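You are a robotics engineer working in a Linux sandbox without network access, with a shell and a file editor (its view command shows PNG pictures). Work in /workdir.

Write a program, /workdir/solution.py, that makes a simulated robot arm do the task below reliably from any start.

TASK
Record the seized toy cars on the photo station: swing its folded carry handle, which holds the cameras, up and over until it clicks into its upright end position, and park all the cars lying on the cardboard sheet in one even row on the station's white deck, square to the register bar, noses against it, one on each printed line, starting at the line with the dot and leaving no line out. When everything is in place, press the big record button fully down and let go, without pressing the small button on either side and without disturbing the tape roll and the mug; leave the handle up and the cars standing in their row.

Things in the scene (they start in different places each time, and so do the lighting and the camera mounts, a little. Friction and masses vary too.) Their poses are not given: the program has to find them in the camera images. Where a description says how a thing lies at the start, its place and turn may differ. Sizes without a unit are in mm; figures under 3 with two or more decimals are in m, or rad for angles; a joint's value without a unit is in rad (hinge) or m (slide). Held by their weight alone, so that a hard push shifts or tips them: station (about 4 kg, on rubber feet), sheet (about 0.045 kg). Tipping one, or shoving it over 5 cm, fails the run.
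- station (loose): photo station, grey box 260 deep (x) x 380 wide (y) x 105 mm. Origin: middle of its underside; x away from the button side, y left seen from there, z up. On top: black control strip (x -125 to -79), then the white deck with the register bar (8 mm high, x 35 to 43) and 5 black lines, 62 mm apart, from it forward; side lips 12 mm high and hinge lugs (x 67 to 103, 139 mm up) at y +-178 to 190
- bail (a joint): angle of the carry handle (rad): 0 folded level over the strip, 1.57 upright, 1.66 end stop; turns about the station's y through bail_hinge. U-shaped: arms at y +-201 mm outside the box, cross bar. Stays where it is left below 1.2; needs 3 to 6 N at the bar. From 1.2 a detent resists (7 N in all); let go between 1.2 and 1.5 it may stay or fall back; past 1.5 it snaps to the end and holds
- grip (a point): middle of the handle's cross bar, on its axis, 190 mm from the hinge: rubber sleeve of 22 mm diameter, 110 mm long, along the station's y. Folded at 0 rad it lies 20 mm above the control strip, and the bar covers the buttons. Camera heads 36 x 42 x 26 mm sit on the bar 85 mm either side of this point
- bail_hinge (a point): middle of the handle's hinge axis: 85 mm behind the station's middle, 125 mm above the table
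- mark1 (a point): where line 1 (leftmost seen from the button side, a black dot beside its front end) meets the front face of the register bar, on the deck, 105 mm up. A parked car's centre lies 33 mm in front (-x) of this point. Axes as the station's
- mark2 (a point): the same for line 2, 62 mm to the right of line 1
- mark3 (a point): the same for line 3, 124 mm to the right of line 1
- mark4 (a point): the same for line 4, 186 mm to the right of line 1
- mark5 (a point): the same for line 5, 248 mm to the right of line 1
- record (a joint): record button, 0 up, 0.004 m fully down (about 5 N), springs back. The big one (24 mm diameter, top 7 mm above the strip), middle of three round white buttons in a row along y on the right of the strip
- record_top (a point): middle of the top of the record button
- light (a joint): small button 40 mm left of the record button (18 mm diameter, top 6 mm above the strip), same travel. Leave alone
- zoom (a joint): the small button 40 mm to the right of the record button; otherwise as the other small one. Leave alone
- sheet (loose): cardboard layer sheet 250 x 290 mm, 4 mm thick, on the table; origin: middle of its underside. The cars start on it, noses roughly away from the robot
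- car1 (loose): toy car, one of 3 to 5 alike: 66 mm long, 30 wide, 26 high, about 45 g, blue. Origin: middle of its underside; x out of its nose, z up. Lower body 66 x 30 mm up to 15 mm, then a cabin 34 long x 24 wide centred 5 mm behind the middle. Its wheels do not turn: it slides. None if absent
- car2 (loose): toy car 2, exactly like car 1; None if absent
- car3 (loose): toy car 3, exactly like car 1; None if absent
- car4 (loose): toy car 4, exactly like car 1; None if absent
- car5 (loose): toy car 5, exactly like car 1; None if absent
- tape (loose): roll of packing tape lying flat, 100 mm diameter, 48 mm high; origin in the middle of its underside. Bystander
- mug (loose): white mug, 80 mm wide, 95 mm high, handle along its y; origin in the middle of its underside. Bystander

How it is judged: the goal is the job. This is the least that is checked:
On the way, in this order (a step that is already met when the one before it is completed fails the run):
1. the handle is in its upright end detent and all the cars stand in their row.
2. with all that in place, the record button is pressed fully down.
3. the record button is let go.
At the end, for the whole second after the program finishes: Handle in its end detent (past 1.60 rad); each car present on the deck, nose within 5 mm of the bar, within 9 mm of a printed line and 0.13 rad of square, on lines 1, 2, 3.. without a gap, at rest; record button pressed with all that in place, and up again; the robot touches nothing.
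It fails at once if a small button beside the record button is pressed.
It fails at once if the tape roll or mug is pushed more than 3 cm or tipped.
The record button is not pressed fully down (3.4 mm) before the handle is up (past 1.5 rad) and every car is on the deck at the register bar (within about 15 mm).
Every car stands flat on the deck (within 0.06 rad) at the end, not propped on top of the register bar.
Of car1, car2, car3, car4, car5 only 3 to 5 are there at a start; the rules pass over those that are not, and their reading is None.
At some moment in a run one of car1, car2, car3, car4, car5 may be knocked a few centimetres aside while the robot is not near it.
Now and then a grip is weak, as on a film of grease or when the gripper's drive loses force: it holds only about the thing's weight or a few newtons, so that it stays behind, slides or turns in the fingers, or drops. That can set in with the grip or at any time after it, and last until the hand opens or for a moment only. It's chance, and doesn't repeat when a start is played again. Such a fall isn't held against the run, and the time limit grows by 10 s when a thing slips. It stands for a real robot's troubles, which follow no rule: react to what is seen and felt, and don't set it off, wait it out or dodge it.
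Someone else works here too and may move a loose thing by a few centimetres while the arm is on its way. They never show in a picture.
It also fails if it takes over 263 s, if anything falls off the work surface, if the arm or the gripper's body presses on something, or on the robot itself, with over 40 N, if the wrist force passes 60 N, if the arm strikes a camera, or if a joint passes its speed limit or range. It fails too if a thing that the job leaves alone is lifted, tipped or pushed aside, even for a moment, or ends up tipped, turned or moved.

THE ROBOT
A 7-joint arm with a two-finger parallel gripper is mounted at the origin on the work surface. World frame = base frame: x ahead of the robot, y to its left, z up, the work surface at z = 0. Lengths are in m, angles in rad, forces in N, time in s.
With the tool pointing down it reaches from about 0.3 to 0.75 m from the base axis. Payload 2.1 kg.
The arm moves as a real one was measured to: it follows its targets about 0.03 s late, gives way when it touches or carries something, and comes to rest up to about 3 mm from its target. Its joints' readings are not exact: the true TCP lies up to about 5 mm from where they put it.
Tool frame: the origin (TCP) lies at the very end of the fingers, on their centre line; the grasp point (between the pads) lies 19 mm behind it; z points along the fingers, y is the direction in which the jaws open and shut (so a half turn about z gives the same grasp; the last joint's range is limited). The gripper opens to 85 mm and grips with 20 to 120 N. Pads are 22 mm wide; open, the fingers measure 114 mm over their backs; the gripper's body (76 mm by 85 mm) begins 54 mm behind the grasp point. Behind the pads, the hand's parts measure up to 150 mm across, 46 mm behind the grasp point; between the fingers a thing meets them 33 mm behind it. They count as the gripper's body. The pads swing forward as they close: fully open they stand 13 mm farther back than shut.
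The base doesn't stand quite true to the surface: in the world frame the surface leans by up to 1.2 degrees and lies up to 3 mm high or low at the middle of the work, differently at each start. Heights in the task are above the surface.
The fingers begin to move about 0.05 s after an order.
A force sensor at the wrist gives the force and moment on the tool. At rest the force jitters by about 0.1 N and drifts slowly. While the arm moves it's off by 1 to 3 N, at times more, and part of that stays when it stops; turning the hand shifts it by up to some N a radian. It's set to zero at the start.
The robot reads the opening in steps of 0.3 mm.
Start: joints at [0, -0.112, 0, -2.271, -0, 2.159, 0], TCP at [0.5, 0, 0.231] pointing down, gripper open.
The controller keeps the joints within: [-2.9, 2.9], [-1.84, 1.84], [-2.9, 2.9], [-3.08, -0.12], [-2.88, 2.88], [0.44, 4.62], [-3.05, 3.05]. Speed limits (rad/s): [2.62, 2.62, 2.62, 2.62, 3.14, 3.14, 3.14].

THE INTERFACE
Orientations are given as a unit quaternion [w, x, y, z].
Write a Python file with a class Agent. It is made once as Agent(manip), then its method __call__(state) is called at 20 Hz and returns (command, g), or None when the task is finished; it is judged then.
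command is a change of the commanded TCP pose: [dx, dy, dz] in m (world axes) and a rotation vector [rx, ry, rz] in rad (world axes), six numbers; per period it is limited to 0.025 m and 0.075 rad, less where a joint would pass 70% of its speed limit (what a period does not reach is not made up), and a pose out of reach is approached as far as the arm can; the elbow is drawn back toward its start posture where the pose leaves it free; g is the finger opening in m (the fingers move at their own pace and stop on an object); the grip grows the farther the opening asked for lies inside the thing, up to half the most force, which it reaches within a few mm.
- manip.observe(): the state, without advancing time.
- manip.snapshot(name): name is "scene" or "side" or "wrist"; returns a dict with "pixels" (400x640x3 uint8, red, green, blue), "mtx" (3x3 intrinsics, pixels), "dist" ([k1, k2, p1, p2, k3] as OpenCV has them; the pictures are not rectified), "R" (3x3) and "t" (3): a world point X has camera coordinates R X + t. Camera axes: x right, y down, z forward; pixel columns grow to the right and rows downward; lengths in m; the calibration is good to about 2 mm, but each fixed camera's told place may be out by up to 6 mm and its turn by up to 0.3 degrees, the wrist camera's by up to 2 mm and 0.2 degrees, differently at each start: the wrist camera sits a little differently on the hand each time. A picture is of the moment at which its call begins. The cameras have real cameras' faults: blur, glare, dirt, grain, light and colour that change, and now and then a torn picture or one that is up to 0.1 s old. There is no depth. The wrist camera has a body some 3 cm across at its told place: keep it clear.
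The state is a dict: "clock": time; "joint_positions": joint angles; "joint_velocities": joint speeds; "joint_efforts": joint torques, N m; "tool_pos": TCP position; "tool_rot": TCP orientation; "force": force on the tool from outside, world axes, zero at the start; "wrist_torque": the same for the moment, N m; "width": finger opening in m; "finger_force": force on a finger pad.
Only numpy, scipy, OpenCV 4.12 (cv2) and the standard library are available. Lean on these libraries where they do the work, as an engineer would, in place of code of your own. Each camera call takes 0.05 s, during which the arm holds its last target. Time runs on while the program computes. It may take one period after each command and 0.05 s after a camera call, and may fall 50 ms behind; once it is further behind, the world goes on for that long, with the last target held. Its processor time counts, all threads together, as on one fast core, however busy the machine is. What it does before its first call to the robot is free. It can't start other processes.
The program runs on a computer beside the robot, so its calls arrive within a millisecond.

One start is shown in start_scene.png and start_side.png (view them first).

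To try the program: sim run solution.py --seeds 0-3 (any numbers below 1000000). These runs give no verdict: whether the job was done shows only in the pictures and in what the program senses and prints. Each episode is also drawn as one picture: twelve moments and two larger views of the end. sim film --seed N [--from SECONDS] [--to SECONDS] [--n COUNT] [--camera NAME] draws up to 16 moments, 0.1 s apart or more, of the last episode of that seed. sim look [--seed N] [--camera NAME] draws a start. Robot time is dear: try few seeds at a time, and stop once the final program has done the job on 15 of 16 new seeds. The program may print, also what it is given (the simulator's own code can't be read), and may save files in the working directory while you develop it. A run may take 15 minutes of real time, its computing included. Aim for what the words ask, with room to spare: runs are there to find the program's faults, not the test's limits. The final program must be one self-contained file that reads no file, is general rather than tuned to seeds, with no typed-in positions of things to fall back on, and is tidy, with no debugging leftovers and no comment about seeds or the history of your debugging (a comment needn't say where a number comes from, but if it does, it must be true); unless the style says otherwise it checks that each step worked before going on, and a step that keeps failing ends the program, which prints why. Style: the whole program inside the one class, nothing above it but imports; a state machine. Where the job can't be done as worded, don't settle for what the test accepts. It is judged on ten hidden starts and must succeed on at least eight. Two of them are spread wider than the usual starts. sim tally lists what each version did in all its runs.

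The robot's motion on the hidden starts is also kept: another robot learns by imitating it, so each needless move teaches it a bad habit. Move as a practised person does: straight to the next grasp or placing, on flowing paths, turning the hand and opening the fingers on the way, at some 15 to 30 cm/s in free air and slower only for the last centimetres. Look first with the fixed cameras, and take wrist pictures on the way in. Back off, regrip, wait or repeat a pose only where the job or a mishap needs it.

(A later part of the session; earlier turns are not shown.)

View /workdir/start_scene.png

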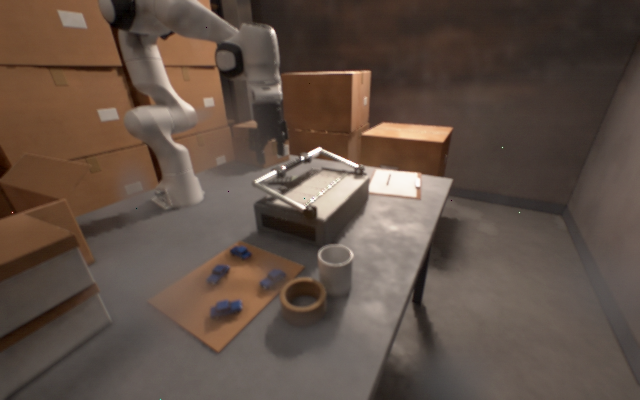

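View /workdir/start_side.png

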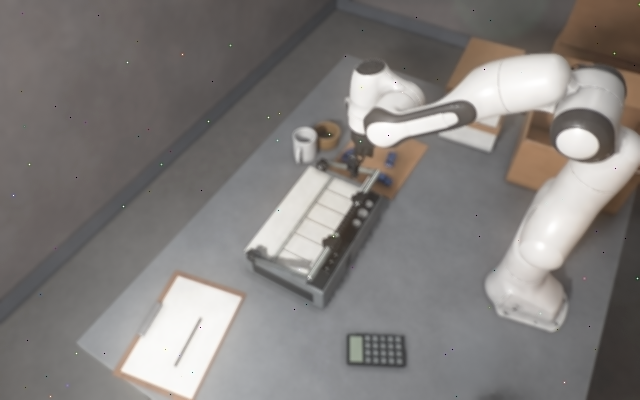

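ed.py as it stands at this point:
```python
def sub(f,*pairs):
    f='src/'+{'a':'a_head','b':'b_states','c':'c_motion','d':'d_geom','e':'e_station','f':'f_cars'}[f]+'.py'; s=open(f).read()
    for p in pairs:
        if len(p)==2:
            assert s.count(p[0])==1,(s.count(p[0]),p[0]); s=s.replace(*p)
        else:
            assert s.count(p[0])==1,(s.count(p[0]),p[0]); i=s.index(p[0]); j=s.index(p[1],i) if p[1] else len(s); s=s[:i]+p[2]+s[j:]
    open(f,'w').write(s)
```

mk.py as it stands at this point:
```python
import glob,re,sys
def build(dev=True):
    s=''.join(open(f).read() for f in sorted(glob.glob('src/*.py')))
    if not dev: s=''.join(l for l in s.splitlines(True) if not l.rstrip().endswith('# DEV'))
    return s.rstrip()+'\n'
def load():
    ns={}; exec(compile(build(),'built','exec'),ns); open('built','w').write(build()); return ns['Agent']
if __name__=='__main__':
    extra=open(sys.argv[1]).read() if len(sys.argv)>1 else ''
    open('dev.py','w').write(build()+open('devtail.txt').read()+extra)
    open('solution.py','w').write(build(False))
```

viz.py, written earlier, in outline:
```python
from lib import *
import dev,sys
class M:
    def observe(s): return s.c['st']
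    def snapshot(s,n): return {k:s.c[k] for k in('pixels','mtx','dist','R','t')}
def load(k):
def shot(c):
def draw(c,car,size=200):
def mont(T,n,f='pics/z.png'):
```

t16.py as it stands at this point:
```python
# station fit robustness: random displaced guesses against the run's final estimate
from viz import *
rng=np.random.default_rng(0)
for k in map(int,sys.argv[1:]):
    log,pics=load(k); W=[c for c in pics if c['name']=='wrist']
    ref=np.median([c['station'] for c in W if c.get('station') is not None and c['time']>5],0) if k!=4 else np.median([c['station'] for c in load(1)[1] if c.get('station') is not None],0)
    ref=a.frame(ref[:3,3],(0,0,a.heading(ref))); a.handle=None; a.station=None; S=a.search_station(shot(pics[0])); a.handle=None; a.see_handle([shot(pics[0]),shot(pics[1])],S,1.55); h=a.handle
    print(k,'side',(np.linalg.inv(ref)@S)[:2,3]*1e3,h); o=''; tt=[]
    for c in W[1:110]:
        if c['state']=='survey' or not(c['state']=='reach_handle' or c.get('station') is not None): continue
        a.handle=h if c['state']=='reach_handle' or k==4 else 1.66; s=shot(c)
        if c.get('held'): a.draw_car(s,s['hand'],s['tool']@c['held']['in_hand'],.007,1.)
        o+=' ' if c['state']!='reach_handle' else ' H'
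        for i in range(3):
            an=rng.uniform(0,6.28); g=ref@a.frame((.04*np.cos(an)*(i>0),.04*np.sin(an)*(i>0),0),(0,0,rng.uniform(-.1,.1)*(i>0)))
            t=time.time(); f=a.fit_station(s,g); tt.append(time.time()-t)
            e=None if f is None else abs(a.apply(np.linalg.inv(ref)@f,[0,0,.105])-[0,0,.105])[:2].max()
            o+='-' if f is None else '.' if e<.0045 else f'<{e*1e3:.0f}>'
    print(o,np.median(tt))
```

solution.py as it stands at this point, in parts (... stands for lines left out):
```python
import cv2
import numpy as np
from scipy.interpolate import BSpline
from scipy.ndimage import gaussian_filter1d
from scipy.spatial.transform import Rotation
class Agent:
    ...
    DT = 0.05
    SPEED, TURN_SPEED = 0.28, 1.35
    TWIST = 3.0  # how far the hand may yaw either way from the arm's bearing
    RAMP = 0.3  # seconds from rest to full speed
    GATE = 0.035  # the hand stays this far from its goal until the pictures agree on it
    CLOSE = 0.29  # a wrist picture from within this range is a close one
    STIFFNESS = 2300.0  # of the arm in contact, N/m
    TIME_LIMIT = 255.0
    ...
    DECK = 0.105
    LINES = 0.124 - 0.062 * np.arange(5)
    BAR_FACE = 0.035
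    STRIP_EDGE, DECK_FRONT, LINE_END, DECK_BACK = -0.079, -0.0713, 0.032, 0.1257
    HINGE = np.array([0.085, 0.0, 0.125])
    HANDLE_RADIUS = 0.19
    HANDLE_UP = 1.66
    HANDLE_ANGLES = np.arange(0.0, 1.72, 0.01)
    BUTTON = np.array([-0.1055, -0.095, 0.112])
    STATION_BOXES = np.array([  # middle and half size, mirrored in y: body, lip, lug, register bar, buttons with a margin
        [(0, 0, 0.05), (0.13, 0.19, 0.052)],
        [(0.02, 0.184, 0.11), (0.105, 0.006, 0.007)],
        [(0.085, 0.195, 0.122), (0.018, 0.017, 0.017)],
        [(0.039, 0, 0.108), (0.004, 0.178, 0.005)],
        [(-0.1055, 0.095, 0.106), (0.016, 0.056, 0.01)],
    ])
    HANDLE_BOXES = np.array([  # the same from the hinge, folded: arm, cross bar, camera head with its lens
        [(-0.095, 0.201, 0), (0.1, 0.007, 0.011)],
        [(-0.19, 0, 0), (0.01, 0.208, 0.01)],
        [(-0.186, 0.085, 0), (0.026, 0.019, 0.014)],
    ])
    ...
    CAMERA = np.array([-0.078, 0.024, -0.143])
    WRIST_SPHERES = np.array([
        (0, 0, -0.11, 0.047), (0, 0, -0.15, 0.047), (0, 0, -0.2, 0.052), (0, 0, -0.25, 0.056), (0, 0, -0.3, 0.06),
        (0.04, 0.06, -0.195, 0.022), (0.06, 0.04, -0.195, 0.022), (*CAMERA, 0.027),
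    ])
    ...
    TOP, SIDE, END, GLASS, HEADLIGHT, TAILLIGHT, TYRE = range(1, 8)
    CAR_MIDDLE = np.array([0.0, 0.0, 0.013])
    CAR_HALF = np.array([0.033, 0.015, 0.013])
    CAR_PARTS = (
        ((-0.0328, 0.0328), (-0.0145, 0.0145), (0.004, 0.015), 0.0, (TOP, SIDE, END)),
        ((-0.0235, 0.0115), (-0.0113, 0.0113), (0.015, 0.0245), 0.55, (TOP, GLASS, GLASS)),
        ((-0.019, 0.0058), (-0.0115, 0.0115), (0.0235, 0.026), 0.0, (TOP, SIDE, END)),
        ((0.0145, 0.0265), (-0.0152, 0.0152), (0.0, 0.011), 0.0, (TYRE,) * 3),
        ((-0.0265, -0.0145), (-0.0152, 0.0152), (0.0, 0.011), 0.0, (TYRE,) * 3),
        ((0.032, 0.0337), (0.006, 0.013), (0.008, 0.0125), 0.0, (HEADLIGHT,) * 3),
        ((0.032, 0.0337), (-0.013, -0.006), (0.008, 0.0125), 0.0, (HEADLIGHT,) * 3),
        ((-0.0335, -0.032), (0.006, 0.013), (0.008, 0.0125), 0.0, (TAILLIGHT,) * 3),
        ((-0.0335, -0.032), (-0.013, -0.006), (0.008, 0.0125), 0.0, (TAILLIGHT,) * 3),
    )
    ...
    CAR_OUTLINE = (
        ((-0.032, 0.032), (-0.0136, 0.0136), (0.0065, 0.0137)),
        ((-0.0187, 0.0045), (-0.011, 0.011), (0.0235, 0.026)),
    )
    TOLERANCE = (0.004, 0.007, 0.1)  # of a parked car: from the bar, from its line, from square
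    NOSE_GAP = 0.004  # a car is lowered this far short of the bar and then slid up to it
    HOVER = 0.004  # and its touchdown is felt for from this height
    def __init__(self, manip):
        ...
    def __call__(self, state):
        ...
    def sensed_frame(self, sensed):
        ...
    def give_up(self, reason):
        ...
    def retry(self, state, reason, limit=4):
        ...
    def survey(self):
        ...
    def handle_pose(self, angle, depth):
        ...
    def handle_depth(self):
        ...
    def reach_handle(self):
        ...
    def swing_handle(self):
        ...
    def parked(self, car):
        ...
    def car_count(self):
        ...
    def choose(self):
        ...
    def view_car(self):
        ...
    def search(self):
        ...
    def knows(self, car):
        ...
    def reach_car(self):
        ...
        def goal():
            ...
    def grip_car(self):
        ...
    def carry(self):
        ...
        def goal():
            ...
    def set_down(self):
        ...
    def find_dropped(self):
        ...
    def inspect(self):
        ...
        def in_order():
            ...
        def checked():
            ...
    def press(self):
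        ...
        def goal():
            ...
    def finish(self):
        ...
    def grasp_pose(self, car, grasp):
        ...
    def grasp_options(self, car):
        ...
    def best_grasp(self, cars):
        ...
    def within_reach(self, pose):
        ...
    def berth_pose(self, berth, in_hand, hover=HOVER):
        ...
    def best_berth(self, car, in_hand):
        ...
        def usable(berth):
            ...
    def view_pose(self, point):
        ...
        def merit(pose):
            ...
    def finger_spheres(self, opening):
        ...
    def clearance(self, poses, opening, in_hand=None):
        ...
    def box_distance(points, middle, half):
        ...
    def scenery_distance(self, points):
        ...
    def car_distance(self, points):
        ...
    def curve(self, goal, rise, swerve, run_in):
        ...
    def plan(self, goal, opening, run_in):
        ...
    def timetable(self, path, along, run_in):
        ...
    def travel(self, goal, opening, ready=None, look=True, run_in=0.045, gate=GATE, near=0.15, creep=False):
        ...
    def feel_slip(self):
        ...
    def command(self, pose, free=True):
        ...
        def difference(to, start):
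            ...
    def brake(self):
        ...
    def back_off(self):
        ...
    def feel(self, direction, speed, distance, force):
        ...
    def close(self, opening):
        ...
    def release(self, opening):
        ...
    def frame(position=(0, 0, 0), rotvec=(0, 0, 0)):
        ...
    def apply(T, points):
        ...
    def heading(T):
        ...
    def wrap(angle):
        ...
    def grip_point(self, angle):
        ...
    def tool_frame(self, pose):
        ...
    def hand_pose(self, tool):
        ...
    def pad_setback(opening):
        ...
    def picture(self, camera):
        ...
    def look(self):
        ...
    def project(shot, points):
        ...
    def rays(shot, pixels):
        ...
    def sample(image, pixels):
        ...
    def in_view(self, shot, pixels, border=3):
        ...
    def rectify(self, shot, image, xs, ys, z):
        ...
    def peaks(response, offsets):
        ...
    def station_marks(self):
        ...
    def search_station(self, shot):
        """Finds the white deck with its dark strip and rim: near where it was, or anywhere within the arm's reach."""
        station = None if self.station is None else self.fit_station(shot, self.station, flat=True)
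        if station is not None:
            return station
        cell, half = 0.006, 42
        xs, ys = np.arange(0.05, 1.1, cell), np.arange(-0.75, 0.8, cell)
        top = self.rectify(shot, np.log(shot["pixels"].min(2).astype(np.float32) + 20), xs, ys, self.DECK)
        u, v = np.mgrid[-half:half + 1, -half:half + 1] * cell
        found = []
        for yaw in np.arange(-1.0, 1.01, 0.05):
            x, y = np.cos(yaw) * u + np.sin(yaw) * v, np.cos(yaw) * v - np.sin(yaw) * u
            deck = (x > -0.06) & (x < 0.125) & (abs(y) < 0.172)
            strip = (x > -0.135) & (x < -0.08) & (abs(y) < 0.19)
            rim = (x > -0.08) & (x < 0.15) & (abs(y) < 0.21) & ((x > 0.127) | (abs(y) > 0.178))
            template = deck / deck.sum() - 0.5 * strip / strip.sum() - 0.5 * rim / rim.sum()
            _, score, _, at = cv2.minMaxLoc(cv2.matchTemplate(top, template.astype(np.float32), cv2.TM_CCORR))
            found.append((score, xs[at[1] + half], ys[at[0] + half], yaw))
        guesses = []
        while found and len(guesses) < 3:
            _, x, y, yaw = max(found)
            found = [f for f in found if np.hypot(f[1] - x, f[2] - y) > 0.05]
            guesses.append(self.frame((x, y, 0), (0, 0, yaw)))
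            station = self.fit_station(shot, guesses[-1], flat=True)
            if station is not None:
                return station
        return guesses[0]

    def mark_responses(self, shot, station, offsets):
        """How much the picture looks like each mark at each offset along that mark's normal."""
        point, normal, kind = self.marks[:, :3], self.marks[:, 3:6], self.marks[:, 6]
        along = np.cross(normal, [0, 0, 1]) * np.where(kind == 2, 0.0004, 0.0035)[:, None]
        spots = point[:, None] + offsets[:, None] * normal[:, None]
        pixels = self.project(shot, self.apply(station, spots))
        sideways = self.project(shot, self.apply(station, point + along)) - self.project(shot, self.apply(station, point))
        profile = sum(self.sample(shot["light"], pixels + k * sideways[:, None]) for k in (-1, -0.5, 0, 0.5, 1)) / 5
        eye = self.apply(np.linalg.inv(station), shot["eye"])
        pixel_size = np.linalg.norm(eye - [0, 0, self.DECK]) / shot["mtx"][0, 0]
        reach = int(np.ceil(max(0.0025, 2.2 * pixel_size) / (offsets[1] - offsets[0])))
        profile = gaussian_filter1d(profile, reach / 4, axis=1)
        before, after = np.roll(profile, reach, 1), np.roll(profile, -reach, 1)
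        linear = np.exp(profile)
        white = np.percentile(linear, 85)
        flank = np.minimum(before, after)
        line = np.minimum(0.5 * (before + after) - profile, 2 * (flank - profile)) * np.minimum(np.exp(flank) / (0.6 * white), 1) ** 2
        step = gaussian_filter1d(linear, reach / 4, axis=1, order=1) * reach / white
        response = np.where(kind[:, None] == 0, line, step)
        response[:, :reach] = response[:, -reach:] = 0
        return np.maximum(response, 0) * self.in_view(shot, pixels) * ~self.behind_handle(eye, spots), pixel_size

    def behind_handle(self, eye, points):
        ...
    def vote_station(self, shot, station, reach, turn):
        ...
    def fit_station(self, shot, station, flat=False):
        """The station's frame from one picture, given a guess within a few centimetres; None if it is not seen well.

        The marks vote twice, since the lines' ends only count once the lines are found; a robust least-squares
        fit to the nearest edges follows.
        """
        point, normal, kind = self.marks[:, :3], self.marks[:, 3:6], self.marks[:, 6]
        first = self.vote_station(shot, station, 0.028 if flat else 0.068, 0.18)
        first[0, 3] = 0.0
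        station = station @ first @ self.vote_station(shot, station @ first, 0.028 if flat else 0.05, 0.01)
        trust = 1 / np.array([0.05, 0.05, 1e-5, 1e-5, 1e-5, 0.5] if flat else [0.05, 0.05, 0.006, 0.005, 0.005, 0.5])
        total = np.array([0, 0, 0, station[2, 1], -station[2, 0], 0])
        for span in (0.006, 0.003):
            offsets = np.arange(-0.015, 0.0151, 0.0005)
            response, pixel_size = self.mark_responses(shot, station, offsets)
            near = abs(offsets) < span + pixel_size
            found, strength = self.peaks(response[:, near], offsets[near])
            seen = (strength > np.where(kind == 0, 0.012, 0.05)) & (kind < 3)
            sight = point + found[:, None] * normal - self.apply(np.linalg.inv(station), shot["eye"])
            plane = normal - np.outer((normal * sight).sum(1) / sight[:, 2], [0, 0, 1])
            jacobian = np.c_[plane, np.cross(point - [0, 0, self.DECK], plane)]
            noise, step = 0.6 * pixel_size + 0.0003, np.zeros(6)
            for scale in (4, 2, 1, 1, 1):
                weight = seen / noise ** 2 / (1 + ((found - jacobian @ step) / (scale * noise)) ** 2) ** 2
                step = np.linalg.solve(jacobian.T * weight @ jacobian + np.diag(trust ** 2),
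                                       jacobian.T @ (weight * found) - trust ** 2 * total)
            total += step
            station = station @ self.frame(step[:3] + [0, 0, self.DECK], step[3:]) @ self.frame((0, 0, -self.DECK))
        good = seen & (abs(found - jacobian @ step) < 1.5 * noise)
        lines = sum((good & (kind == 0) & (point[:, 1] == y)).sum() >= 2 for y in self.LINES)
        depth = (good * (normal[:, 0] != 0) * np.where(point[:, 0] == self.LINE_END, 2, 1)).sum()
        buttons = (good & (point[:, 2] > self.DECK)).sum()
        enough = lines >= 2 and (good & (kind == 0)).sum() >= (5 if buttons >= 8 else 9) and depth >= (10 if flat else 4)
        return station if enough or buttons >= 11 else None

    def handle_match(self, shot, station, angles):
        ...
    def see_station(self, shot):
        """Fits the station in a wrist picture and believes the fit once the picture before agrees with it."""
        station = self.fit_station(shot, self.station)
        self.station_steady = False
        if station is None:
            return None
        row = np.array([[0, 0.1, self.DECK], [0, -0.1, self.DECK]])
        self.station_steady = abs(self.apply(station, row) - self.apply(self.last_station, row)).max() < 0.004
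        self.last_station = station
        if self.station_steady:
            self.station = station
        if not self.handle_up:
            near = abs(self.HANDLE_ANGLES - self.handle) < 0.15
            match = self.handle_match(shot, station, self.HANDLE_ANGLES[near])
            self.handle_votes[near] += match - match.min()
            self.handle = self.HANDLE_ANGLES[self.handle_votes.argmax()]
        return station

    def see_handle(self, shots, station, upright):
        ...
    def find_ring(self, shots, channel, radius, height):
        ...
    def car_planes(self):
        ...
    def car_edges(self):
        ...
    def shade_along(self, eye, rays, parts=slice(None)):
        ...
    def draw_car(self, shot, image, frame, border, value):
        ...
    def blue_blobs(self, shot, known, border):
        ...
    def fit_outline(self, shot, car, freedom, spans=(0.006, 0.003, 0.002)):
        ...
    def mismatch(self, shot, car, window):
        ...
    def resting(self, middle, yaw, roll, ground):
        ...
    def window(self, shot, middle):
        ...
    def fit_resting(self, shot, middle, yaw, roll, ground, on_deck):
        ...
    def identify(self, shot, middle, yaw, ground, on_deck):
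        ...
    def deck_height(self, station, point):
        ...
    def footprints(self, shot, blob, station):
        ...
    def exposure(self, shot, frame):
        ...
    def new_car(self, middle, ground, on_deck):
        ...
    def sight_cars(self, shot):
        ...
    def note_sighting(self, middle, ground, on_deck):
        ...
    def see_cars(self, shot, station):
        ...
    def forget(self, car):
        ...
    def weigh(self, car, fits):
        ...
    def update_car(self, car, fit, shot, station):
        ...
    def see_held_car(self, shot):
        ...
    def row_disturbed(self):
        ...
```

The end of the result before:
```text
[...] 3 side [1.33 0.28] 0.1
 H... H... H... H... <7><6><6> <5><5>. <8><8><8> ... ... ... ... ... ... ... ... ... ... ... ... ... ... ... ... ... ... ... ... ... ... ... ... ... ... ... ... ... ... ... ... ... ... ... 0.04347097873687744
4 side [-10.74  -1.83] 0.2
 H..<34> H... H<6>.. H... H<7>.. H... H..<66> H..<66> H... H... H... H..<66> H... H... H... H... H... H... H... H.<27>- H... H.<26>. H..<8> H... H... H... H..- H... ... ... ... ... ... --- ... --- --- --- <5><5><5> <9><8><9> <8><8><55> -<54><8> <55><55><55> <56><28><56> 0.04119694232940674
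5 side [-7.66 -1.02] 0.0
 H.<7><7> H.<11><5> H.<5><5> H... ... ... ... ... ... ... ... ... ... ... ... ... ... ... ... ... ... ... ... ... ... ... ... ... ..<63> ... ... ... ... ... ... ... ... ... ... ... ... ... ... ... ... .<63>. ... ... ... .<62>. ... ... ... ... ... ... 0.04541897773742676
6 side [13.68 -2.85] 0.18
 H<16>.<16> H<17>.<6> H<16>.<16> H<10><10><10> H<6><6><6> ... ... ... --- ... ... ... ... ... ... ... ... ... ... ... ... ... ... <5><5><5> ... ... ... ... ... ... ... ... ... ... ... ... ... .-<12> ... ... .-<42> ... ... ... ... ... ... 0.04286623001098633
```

```bash
cd /workdir; python3 - <<'E'
from ed import sub
sub('e',
('''        station = None if self.station is None else self.fit_station(shot, self.station, flat=True)
        if station is not None:
            return station
''','''        if self.station is not None:
            station, sure = self.fit_station(shot, self.station, flat=True)
            if sure:
                return station
'''),
('''            guesses.append(self''','''        return guesses[0]''','''            station, sure = self.fit_station(shot, self.frame((x, y, 0), (0, 0, yaw)), flat=True)
            if sure:
                return station
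            guesses.append(station)
'''),
("centimetres; None if it is not seen well.","centimetres, and whether it is seen well."),
("return station if enough or buttons >= 11 else None","return station, enough or buttons >= 11"),
('''        station = self.fit_station(shot, self.station)
        self.station_steady = False
        if station is None:''','''        station, sure = self.fit_station(shot, self.station)
        self.station_steady = False
        if not sure:'''),
("for k in (-1, -0.5, 0, 0.5, 1)) / 5","for k in (-0.8, 0, 0.8)) / 3"))
E
python3 mk.py; sed -i 's/f=a.fit_station(s,g);/f,ok=a.fit_station(s,g); f=f if ok else None;/' t16.py; python3 t16.py 6 4; cat > summ.sh <<'E'
for k in "$@"; do echo "== run $k"; grep -h -E 'handle seen|bump|in hand|row \(' runs/$k.txt | cut -c3-120 | tr '\n' '|'; echo; grep -h touch runs/$k.txt | sed -E 's/.*touch (\w+) \[(.*)\] car z \[(.*)\]/\1 \2 @ \3/' | awk '{printf "%s f%.0f z%.0f; ",substr($1,1,1),$4,$NF}'; echo; grep -h -E -- '->' runs/$k.txt | awk '{printf "%s:%s ",$2,$4}' | sed -E 's/[0-9.]+:(choose|grip_car|set_down) //g'; echo; tail -25 runs/$k.txt >/dev/null; grep deck runs/$k.txt | awk '{x[$4]=$5;y[$4]=$6;a[$4]=$7} END{for(i=0;i<5;i++) if(i in x) printf "[%.1f %.1f %.2f] ",x[i],y[i],a[i]; print ""}'; done
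E
sim run dev.py --seeds 0; sim run dev.py --seeds 2-4; bash summ.sh 7 8 9 10
```

```text
6 side [ 7.99 -1.78] 0.23
 H<16>.. H.<6>. H<16><16>. H<6><5><5> H<5><7><7> ... ... ... --- ... ... ... ... ... ... ... ... ... ... ... ... ... ... <5><5><5> ... ... ... ... ... ... ... ... ... ... ... ..- .<7><7> .-. ... .-. ... .<63>. ... ... ... ... ... 0.04260420799255371
4 side [-10.74  -1.83] 0.2
 H... H... H<6>.. H... H<7>.. H... H... H.<58>. H..<58> H... H... H... H.<66>. H... H... H... H... H... H..<11> H..<27> H..<58> H... H.<26><8> H.<26>. H... H.<9>. H.-. H..<58> ... ... ... ... .<64>. --- ... --- --- --- <5><5><5> <9>-- <8><55><7> <7><7><61> <55><55><55> <57><7><7> 0.043425798416137695
seed 0: ran (58.17 s, 1.17 s of it while the program computed)
  peaks (forces smoothed over 0.04 s; joint_speed as a share of its limit): {'wrist_N': 26.97, 'joint_speed': 0.65}; upsets: ['car2 knocked at 46.4 s']
  printed:
    46.7 s: the row is not in order; trying again.
    Done at 56.7 s: handle up, 5 cars in their row, record pressed.
    run 7
seed 0 drawn, picture: /workdir/pics/film_21_0.png
1 run
seed 2: ran (36.11 s, 0.56 s of it while the program computed)
  peaks (forces smoothed over 0.04 s; joint_speed as a share of its limit): {'wrist_N': 16.02, 'joint_speed': 0.62}; upsets: ['station was moved 19 mm at 2.6 s']
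  printed:
    Done at 34.8 s: handle up, 3 cars in their row, record pressed.
    run 8
seed 3: ran (50.18 s, 0.63 s of it while the program computed)
  peaks (forces smoothed over 0.04 s; joint_speed as a share of its limit): {'wrist_N': 22.86, 'joint_speed': 0.67}; upsets: ['station was moved 25 mm at 1.2 s', 'car4 knocked at 32.2 s']
  printed:
    19.7 s: a car slipped out of the fingers; trying again.
    38.3 s: the car is not as it was; trying again.
    Done at 48.7 s: handle up, 4 cars in their row, record pressed.
    run 10
seed 4: ran (41.31 s, 1.01 s of it while the program computed)
  peaks (forces smoothed over 0.04 s; joint_speed as a share of its limit): {'wrist_N': 19.77, 'joint_speed': 0.63}
  printed:
    Done at 39.9 s: handle up, 4 cars in their row, record pressed.
    run 9
seed 2 drawn, picture: /workdir/pics/film_24_2.png
seed 3 drawn, picture: /workdir/pics/film_24_3.png
seed 4 drawn, picture: /workdir/pics/film_24_4.png
3 run
== run 7
0.00 handle seen at 0.200 1.987|5.45 handle seen at 1.580 1.504|55.42 row () [0.095 0.075 0.091 0.134 0.179]|56.72 row () [0.098 0.086 0.093 0.138 0.169]|
T f3 z106; T f3 z108; T f3 z105; T f6 z101; T f3 z101; T f3 z103; 
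0.00:reach_handle 3.55:swing_handle 5.45:reach_car 9.20:carry 13.30:reach_car 16.82:carry 20.33:reach_car 24.48:carry 28.68:reach_car 32.52:carry 36.83:reach_car 40.83:carry 45.38:inspect 46.68:reach_car 48.92:carry 52.32:inspect 53.47:press 56.72:finish 56.72:None 
[2.0 5.9 -0.05] [-3.1 3.0 0.05] [0.0 4.1 0.05] [2.3 4.3 0.04] [4.5 4.3 0.04] 
== run 8
0.00 handle seen at 0.200 1.299|5.36 handle seen at 1.640 1.123|33.51 row () [0.036 0.075 0.132]|34.76 row () [0.034 0.079 0.13 ]|
T f3 z107; T f4 z108; T f8 z104; 
0.00:reach_handle 3.46:swing_handle 5.36:reach_car 9.26:carry 13.36:reach_car 17.46:carry 21.91:reach_car 26.41:carry 31.26:inspect 31.71:press 34.76:finish 34.76:None 
[2.5 3.8 0.05] [0.4 2.2 0.03] [-7.7 -0.4 0.01] 
== run 9
0.00 handle seen at 0.140 1.992|5.38 handle seen at 1.600 1.427|9.72 in hand 0.600 0.952 0.840 3.338|38.89 row () [0.086 0.082 0.097 0.099]|39.89 row () [0.119 0.111 0.131 0.099]|
T f3 z104; T f3 z107; T f10 z105; T f4 z107; 
0.00:reach_handle 3.38:swing_handle 5.38:reach_car 9.38:carry 13.57:reach_car 17.23:carry 21.02:reach_car 24.72:carry 28.63:reach_car 32.24:carry 36.14:inspect 37.04:press 39.89:finish 39.89:None 
[1.3 2.3 0.05] [-13.0 0.4 0.37] [1.7 2.3 0.07] [0.7 1.2 0.01] 
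== run 10
0.00 handle seen at 0.070 1.937|5.56 handle seen at 1.620 1.390|10.06 in hand 0.543 0.656 0.351 0.723|22.62 in hand 0.541 0.750 0.826 0.265|47.33 row () [0.098 0.107 0.137 0.171]|48.73 row () [0.095 0.101 0.131 0.174]|
T f3 z109; T f3 z107; T f4 z108; T f4 z107; 
0.00:reach_handle 3.56:swing_handle 5.56:reach_car 9.71:carry 14.06:reach_car 18.57:carry 19.22:find_dropped 19.72:reach_car 21.67:carry 26.12:reach_car 30.62:carry 35.22:reach_car 38.27:reach_car 40.42:carry 44.52:inspect 45.48:press 48.73:finish 48.73:None 
[2.3 6.2 0.07] [0.9 0.3 0.03] [-0.1 0.7 0.02] [-0.1 0.3 0.02]
```

```bash
cd /workdir; awk '$2<6.5' runs/8.txt | cut -c1-130 | awk '!/swing 0|swing 1/ || NR%3==0'; awk '$2>31' runs/8.txt | cut -c1-110|grep -v 'press \['; awk '$2>35 && $2<39' runs/10.txt | cut -c1-170;  python3 - <<'E'
from viz import *
T=[]
for k,ts in((8,(31.7,32.1,32.4,32.7)),(9,(37.1,37.7,38.1)),(7,(54.2,54.6))):
    log,pics=load(k); T+=[overlay(min([c for c in pics if c['name']=='wrist'],key=lambda c:abs(c['time']-t))) for t in ts]
mont(T,3)
E
```

View /workdir/pics/z.png

```text
1 0.00 handle seen at 0.200 1.299
1 0.00 station [ 0.535  0.286 -0.   ] -0.106 (([ 0.71  -0.178] 0.050 0.095) ([ 0.764 -0.301] 0.052 0.048)) ([ 0.466 -0.111  0.017]
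1 0.00 -> reach_handle
1 0.00 plan (0 0) slack 1.688 len 0.409 rooms [89.5 14.4] goal [ 0.434  0.297  0.139 -0.001 -0.012 -1.677]
2 0.96 look ([531.9 279.7   5.8] -0.117 False 0.190) (( [ 465.6 -110.2   17. ] -0.817 0 0.930 1.378 S None) ( [ 490.7 -264.8   17.
2 1.61 look ([529.2 280.8   7.6] -0.111 True 0.180) () 3
2 1.91 look ([528.6 280.9   7.4] -0.107 True 0.190) () 3
2 2.11 look ([529.3 280.2   5.5] -0.107 True 0.200) () 3
2 2.31 look ([529.7 278.9   3.7] -0.103 True 0.200) () 3
1 3.46 -> swing_handle
2 3.51 swing 0.218 [ 0.616  0.196 -0.061] tan 0.073 give [0. 0. 0.] 20.945 22.423
2 3.66 swing 0.290 [-0.3  1.  -7.4] tan -7.189 give [0. 0. 0.] 20.945 22.280
2 3.81 swing 0.416 [-2.4  2.1 -7.7] tan -7.995 give [0. 0. 0.] 20.945 22.715
2 3.96 swing 0.566 [-3.6  1.3 -7.6] tan -8.358 give [0. 0. 0.] 20.945 21.932
2 4.11 swing 0.716 [-10.4  -0.7  -6.1] tan -11.439 give [0. 0. 0.] 20.945 21.544
2 4.26 swing 0.866 [-13.9  -0.5  -2.4] tan -12.143 give [-0.515  0.015  0.537] 20.945 21.202
2 4.41 swing 1.016 [-22.2  -2.6   2.3] tan -17.656 give [-1.681 -0.235  2.182] 20.945 20.804
2 4.56 swing 1.166 [-20.8  -2.5   5.5] tan -16.890 give [-3.  -0.5  4.7] 20.945 20.262
2 4.71 swing 1.316 [-22.3  -1.9   9.2] tan -19.287 give [-3.7 -0.8  6.8] 20.945 20.494
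2 4.86 swing 1.466 [-19.8  -0.3   4. ] tan -19.236 give [-3.9 -0.7  7.8] 20.945 20.680
2 5.01 swing 1.584 [-17.4  -1.6   6.5] tan -17.530 give [-3.9 -0.8  8.2] 20.945 21.525
2 5.16 swing 1.630 [-14.3  -0.2   4. ] tan -14.492 give [-3.9 -0.8  8.3] 20.945 21.433
1 5.36 handle seen at 1.640 1.123
1 5.36 -> choose
1 5.36 -> reach_car
1 5.36 plan (0.020 0) slack 7.226 len 0.700 rooms [-1.2 12.5] goal [ 0.465 -0.109  0.008 -0.073 -0.068 -0.817]
2 5.81 look ([542.3 271.5   2.9] -0.099 False 1.660) () 3
2 6.46 look ([541.8 268.8   4.2] -0.096 True 1.660) ((T [ 466.1 -108.3   17. ] -0.813 0 0.955 1.378 S None)) 3
2 31.01 slide [-0.927  0.047  1.731] [  0.7  -0.4 104.5]
2 31.06 slide [-3.8 -0.4  4. ] [  0.9  -0.4 104.4]
2 31.11 slide [-4.9 -0.2  2.5] [  1.   -0.5 104.7]
1 31.26 -> choose
1 31.26 -> inspect
1 31.26 plan (0 0) slack 10.375 len 0.192 rooms [ 3.  50.6] goal [ 0.533  0.261  0.211  0.008 -0.003 -0.107]
2 31.71 deck 0 -0.774 1.366 -0.002 range 0.252 share 0.862
2 31.71 deck 1 -1.023 0.458 -0.023 range 0.221 share 0.913
2 31.71 deck 2 -1.560 0.970 -0.029 range 0.204 share 0.884
2 31.71 look ([542.3 274.3   5.4] -0.101 True 1.660) () 3
1 31.71 -> press
1 31.71 plan (0 0) slack 6.017 len 0.259 rooms [42.2 -2.5] goal [ 0.428  0.189  0.12   0.008  0.002 -0.101]
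2 32.01 deck 0 -8.355 3.493 0.039 range 0.302 share 0.857
2 32.01 deck 1 -7.175 1.191 0.018 range 0.273 share 0.865
2 32.01 deck 2 -7.650 -0.384 0.014 range 0.256 share 0.900
2 32.01 look ([543.3 271.2   6.9] -0.135 False 1.660) () 3
2 32.26 deck 0 3.117 4.020 0.053 range 0.344 share 0.952
2 32.26 deck 1 2.658 2.352 0.016 range 0.311 share 1.000
2 32.26 look ([542.2 274.2   5.8] -0.105 False 1.660) () 3
2 32.46 deck 0 2.477 3.834 0.054 range 0.376 share 0.952
2 32.46 deck 1 0.431 2.235 0.026 range 0.340 share 0.737
2 32.46 look ([542.4 273.7   6.5] -0.108 True 1.660) () 3
2 32.66 look ([542.1 273.3   7.2] -0.108 True 1.660) () 3
1 33.51 row () [0.036 0.075 0.132]
1 34.76 row () [0.034 0.079 0.13 ]
1 34.76 -> finish
1 34.76 -> None
2 35.02 slide [-5.9 -0.1  2.4] [ -0.8  -1.2 108.5]
2 35.07 slide [-7.6 -0.2  2.3] [ -0.7  -1.2 108.6]
1 35.22 -> choose
1 35.22 -> reach_car
1 35.22 plan (0 0.040) slack 7.024 len 0.810 rooms [ 2.2 15.5] goal [ 0.614 -0.374  0.011 -0.079  0.061 -2.228]
2 35.67 deck 0 -0.177 5.423 0.025 range 0.256 share 1.000
2 35.67 deck 1 -0.252 0.221 0.013 range 0.221 share 0.957
2 35.67 deck 2 0.058 0.771 0.018 range 0.205 share 0.953
2 35.67 look ([547.5 287.5  -0.5] 0.017 True 1.660) () 5
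2 36.27 look None () 5
2 36.87 look None () 5
2 37.47 look None (( [ 591.2 -301.4   17. ] -2.199 0 0.857 1.174 - None)) 5
2 38.07 look None (( [ 590.3 -304.6   17.8] -2.220 0 0.935 1.174 S None)) 5
2 38.27 look None (( [ 590.  -305.3   16.4] -2.219 0 1.000 1.174 S None)) 4
1 38.27 -> choose
1 38.27 -> reach_car
1 38.27 plan (0 0) slack 6.024 len 0.225 rooms [67.9 11.8] goal [ 0.591 -0.305  0.007 -0.08   0.06  -2.219]
2 38.87 look None ((T [ 590.3 -304.2   17.8] -2.198 0 0.978 1.387 S None)) 4
```

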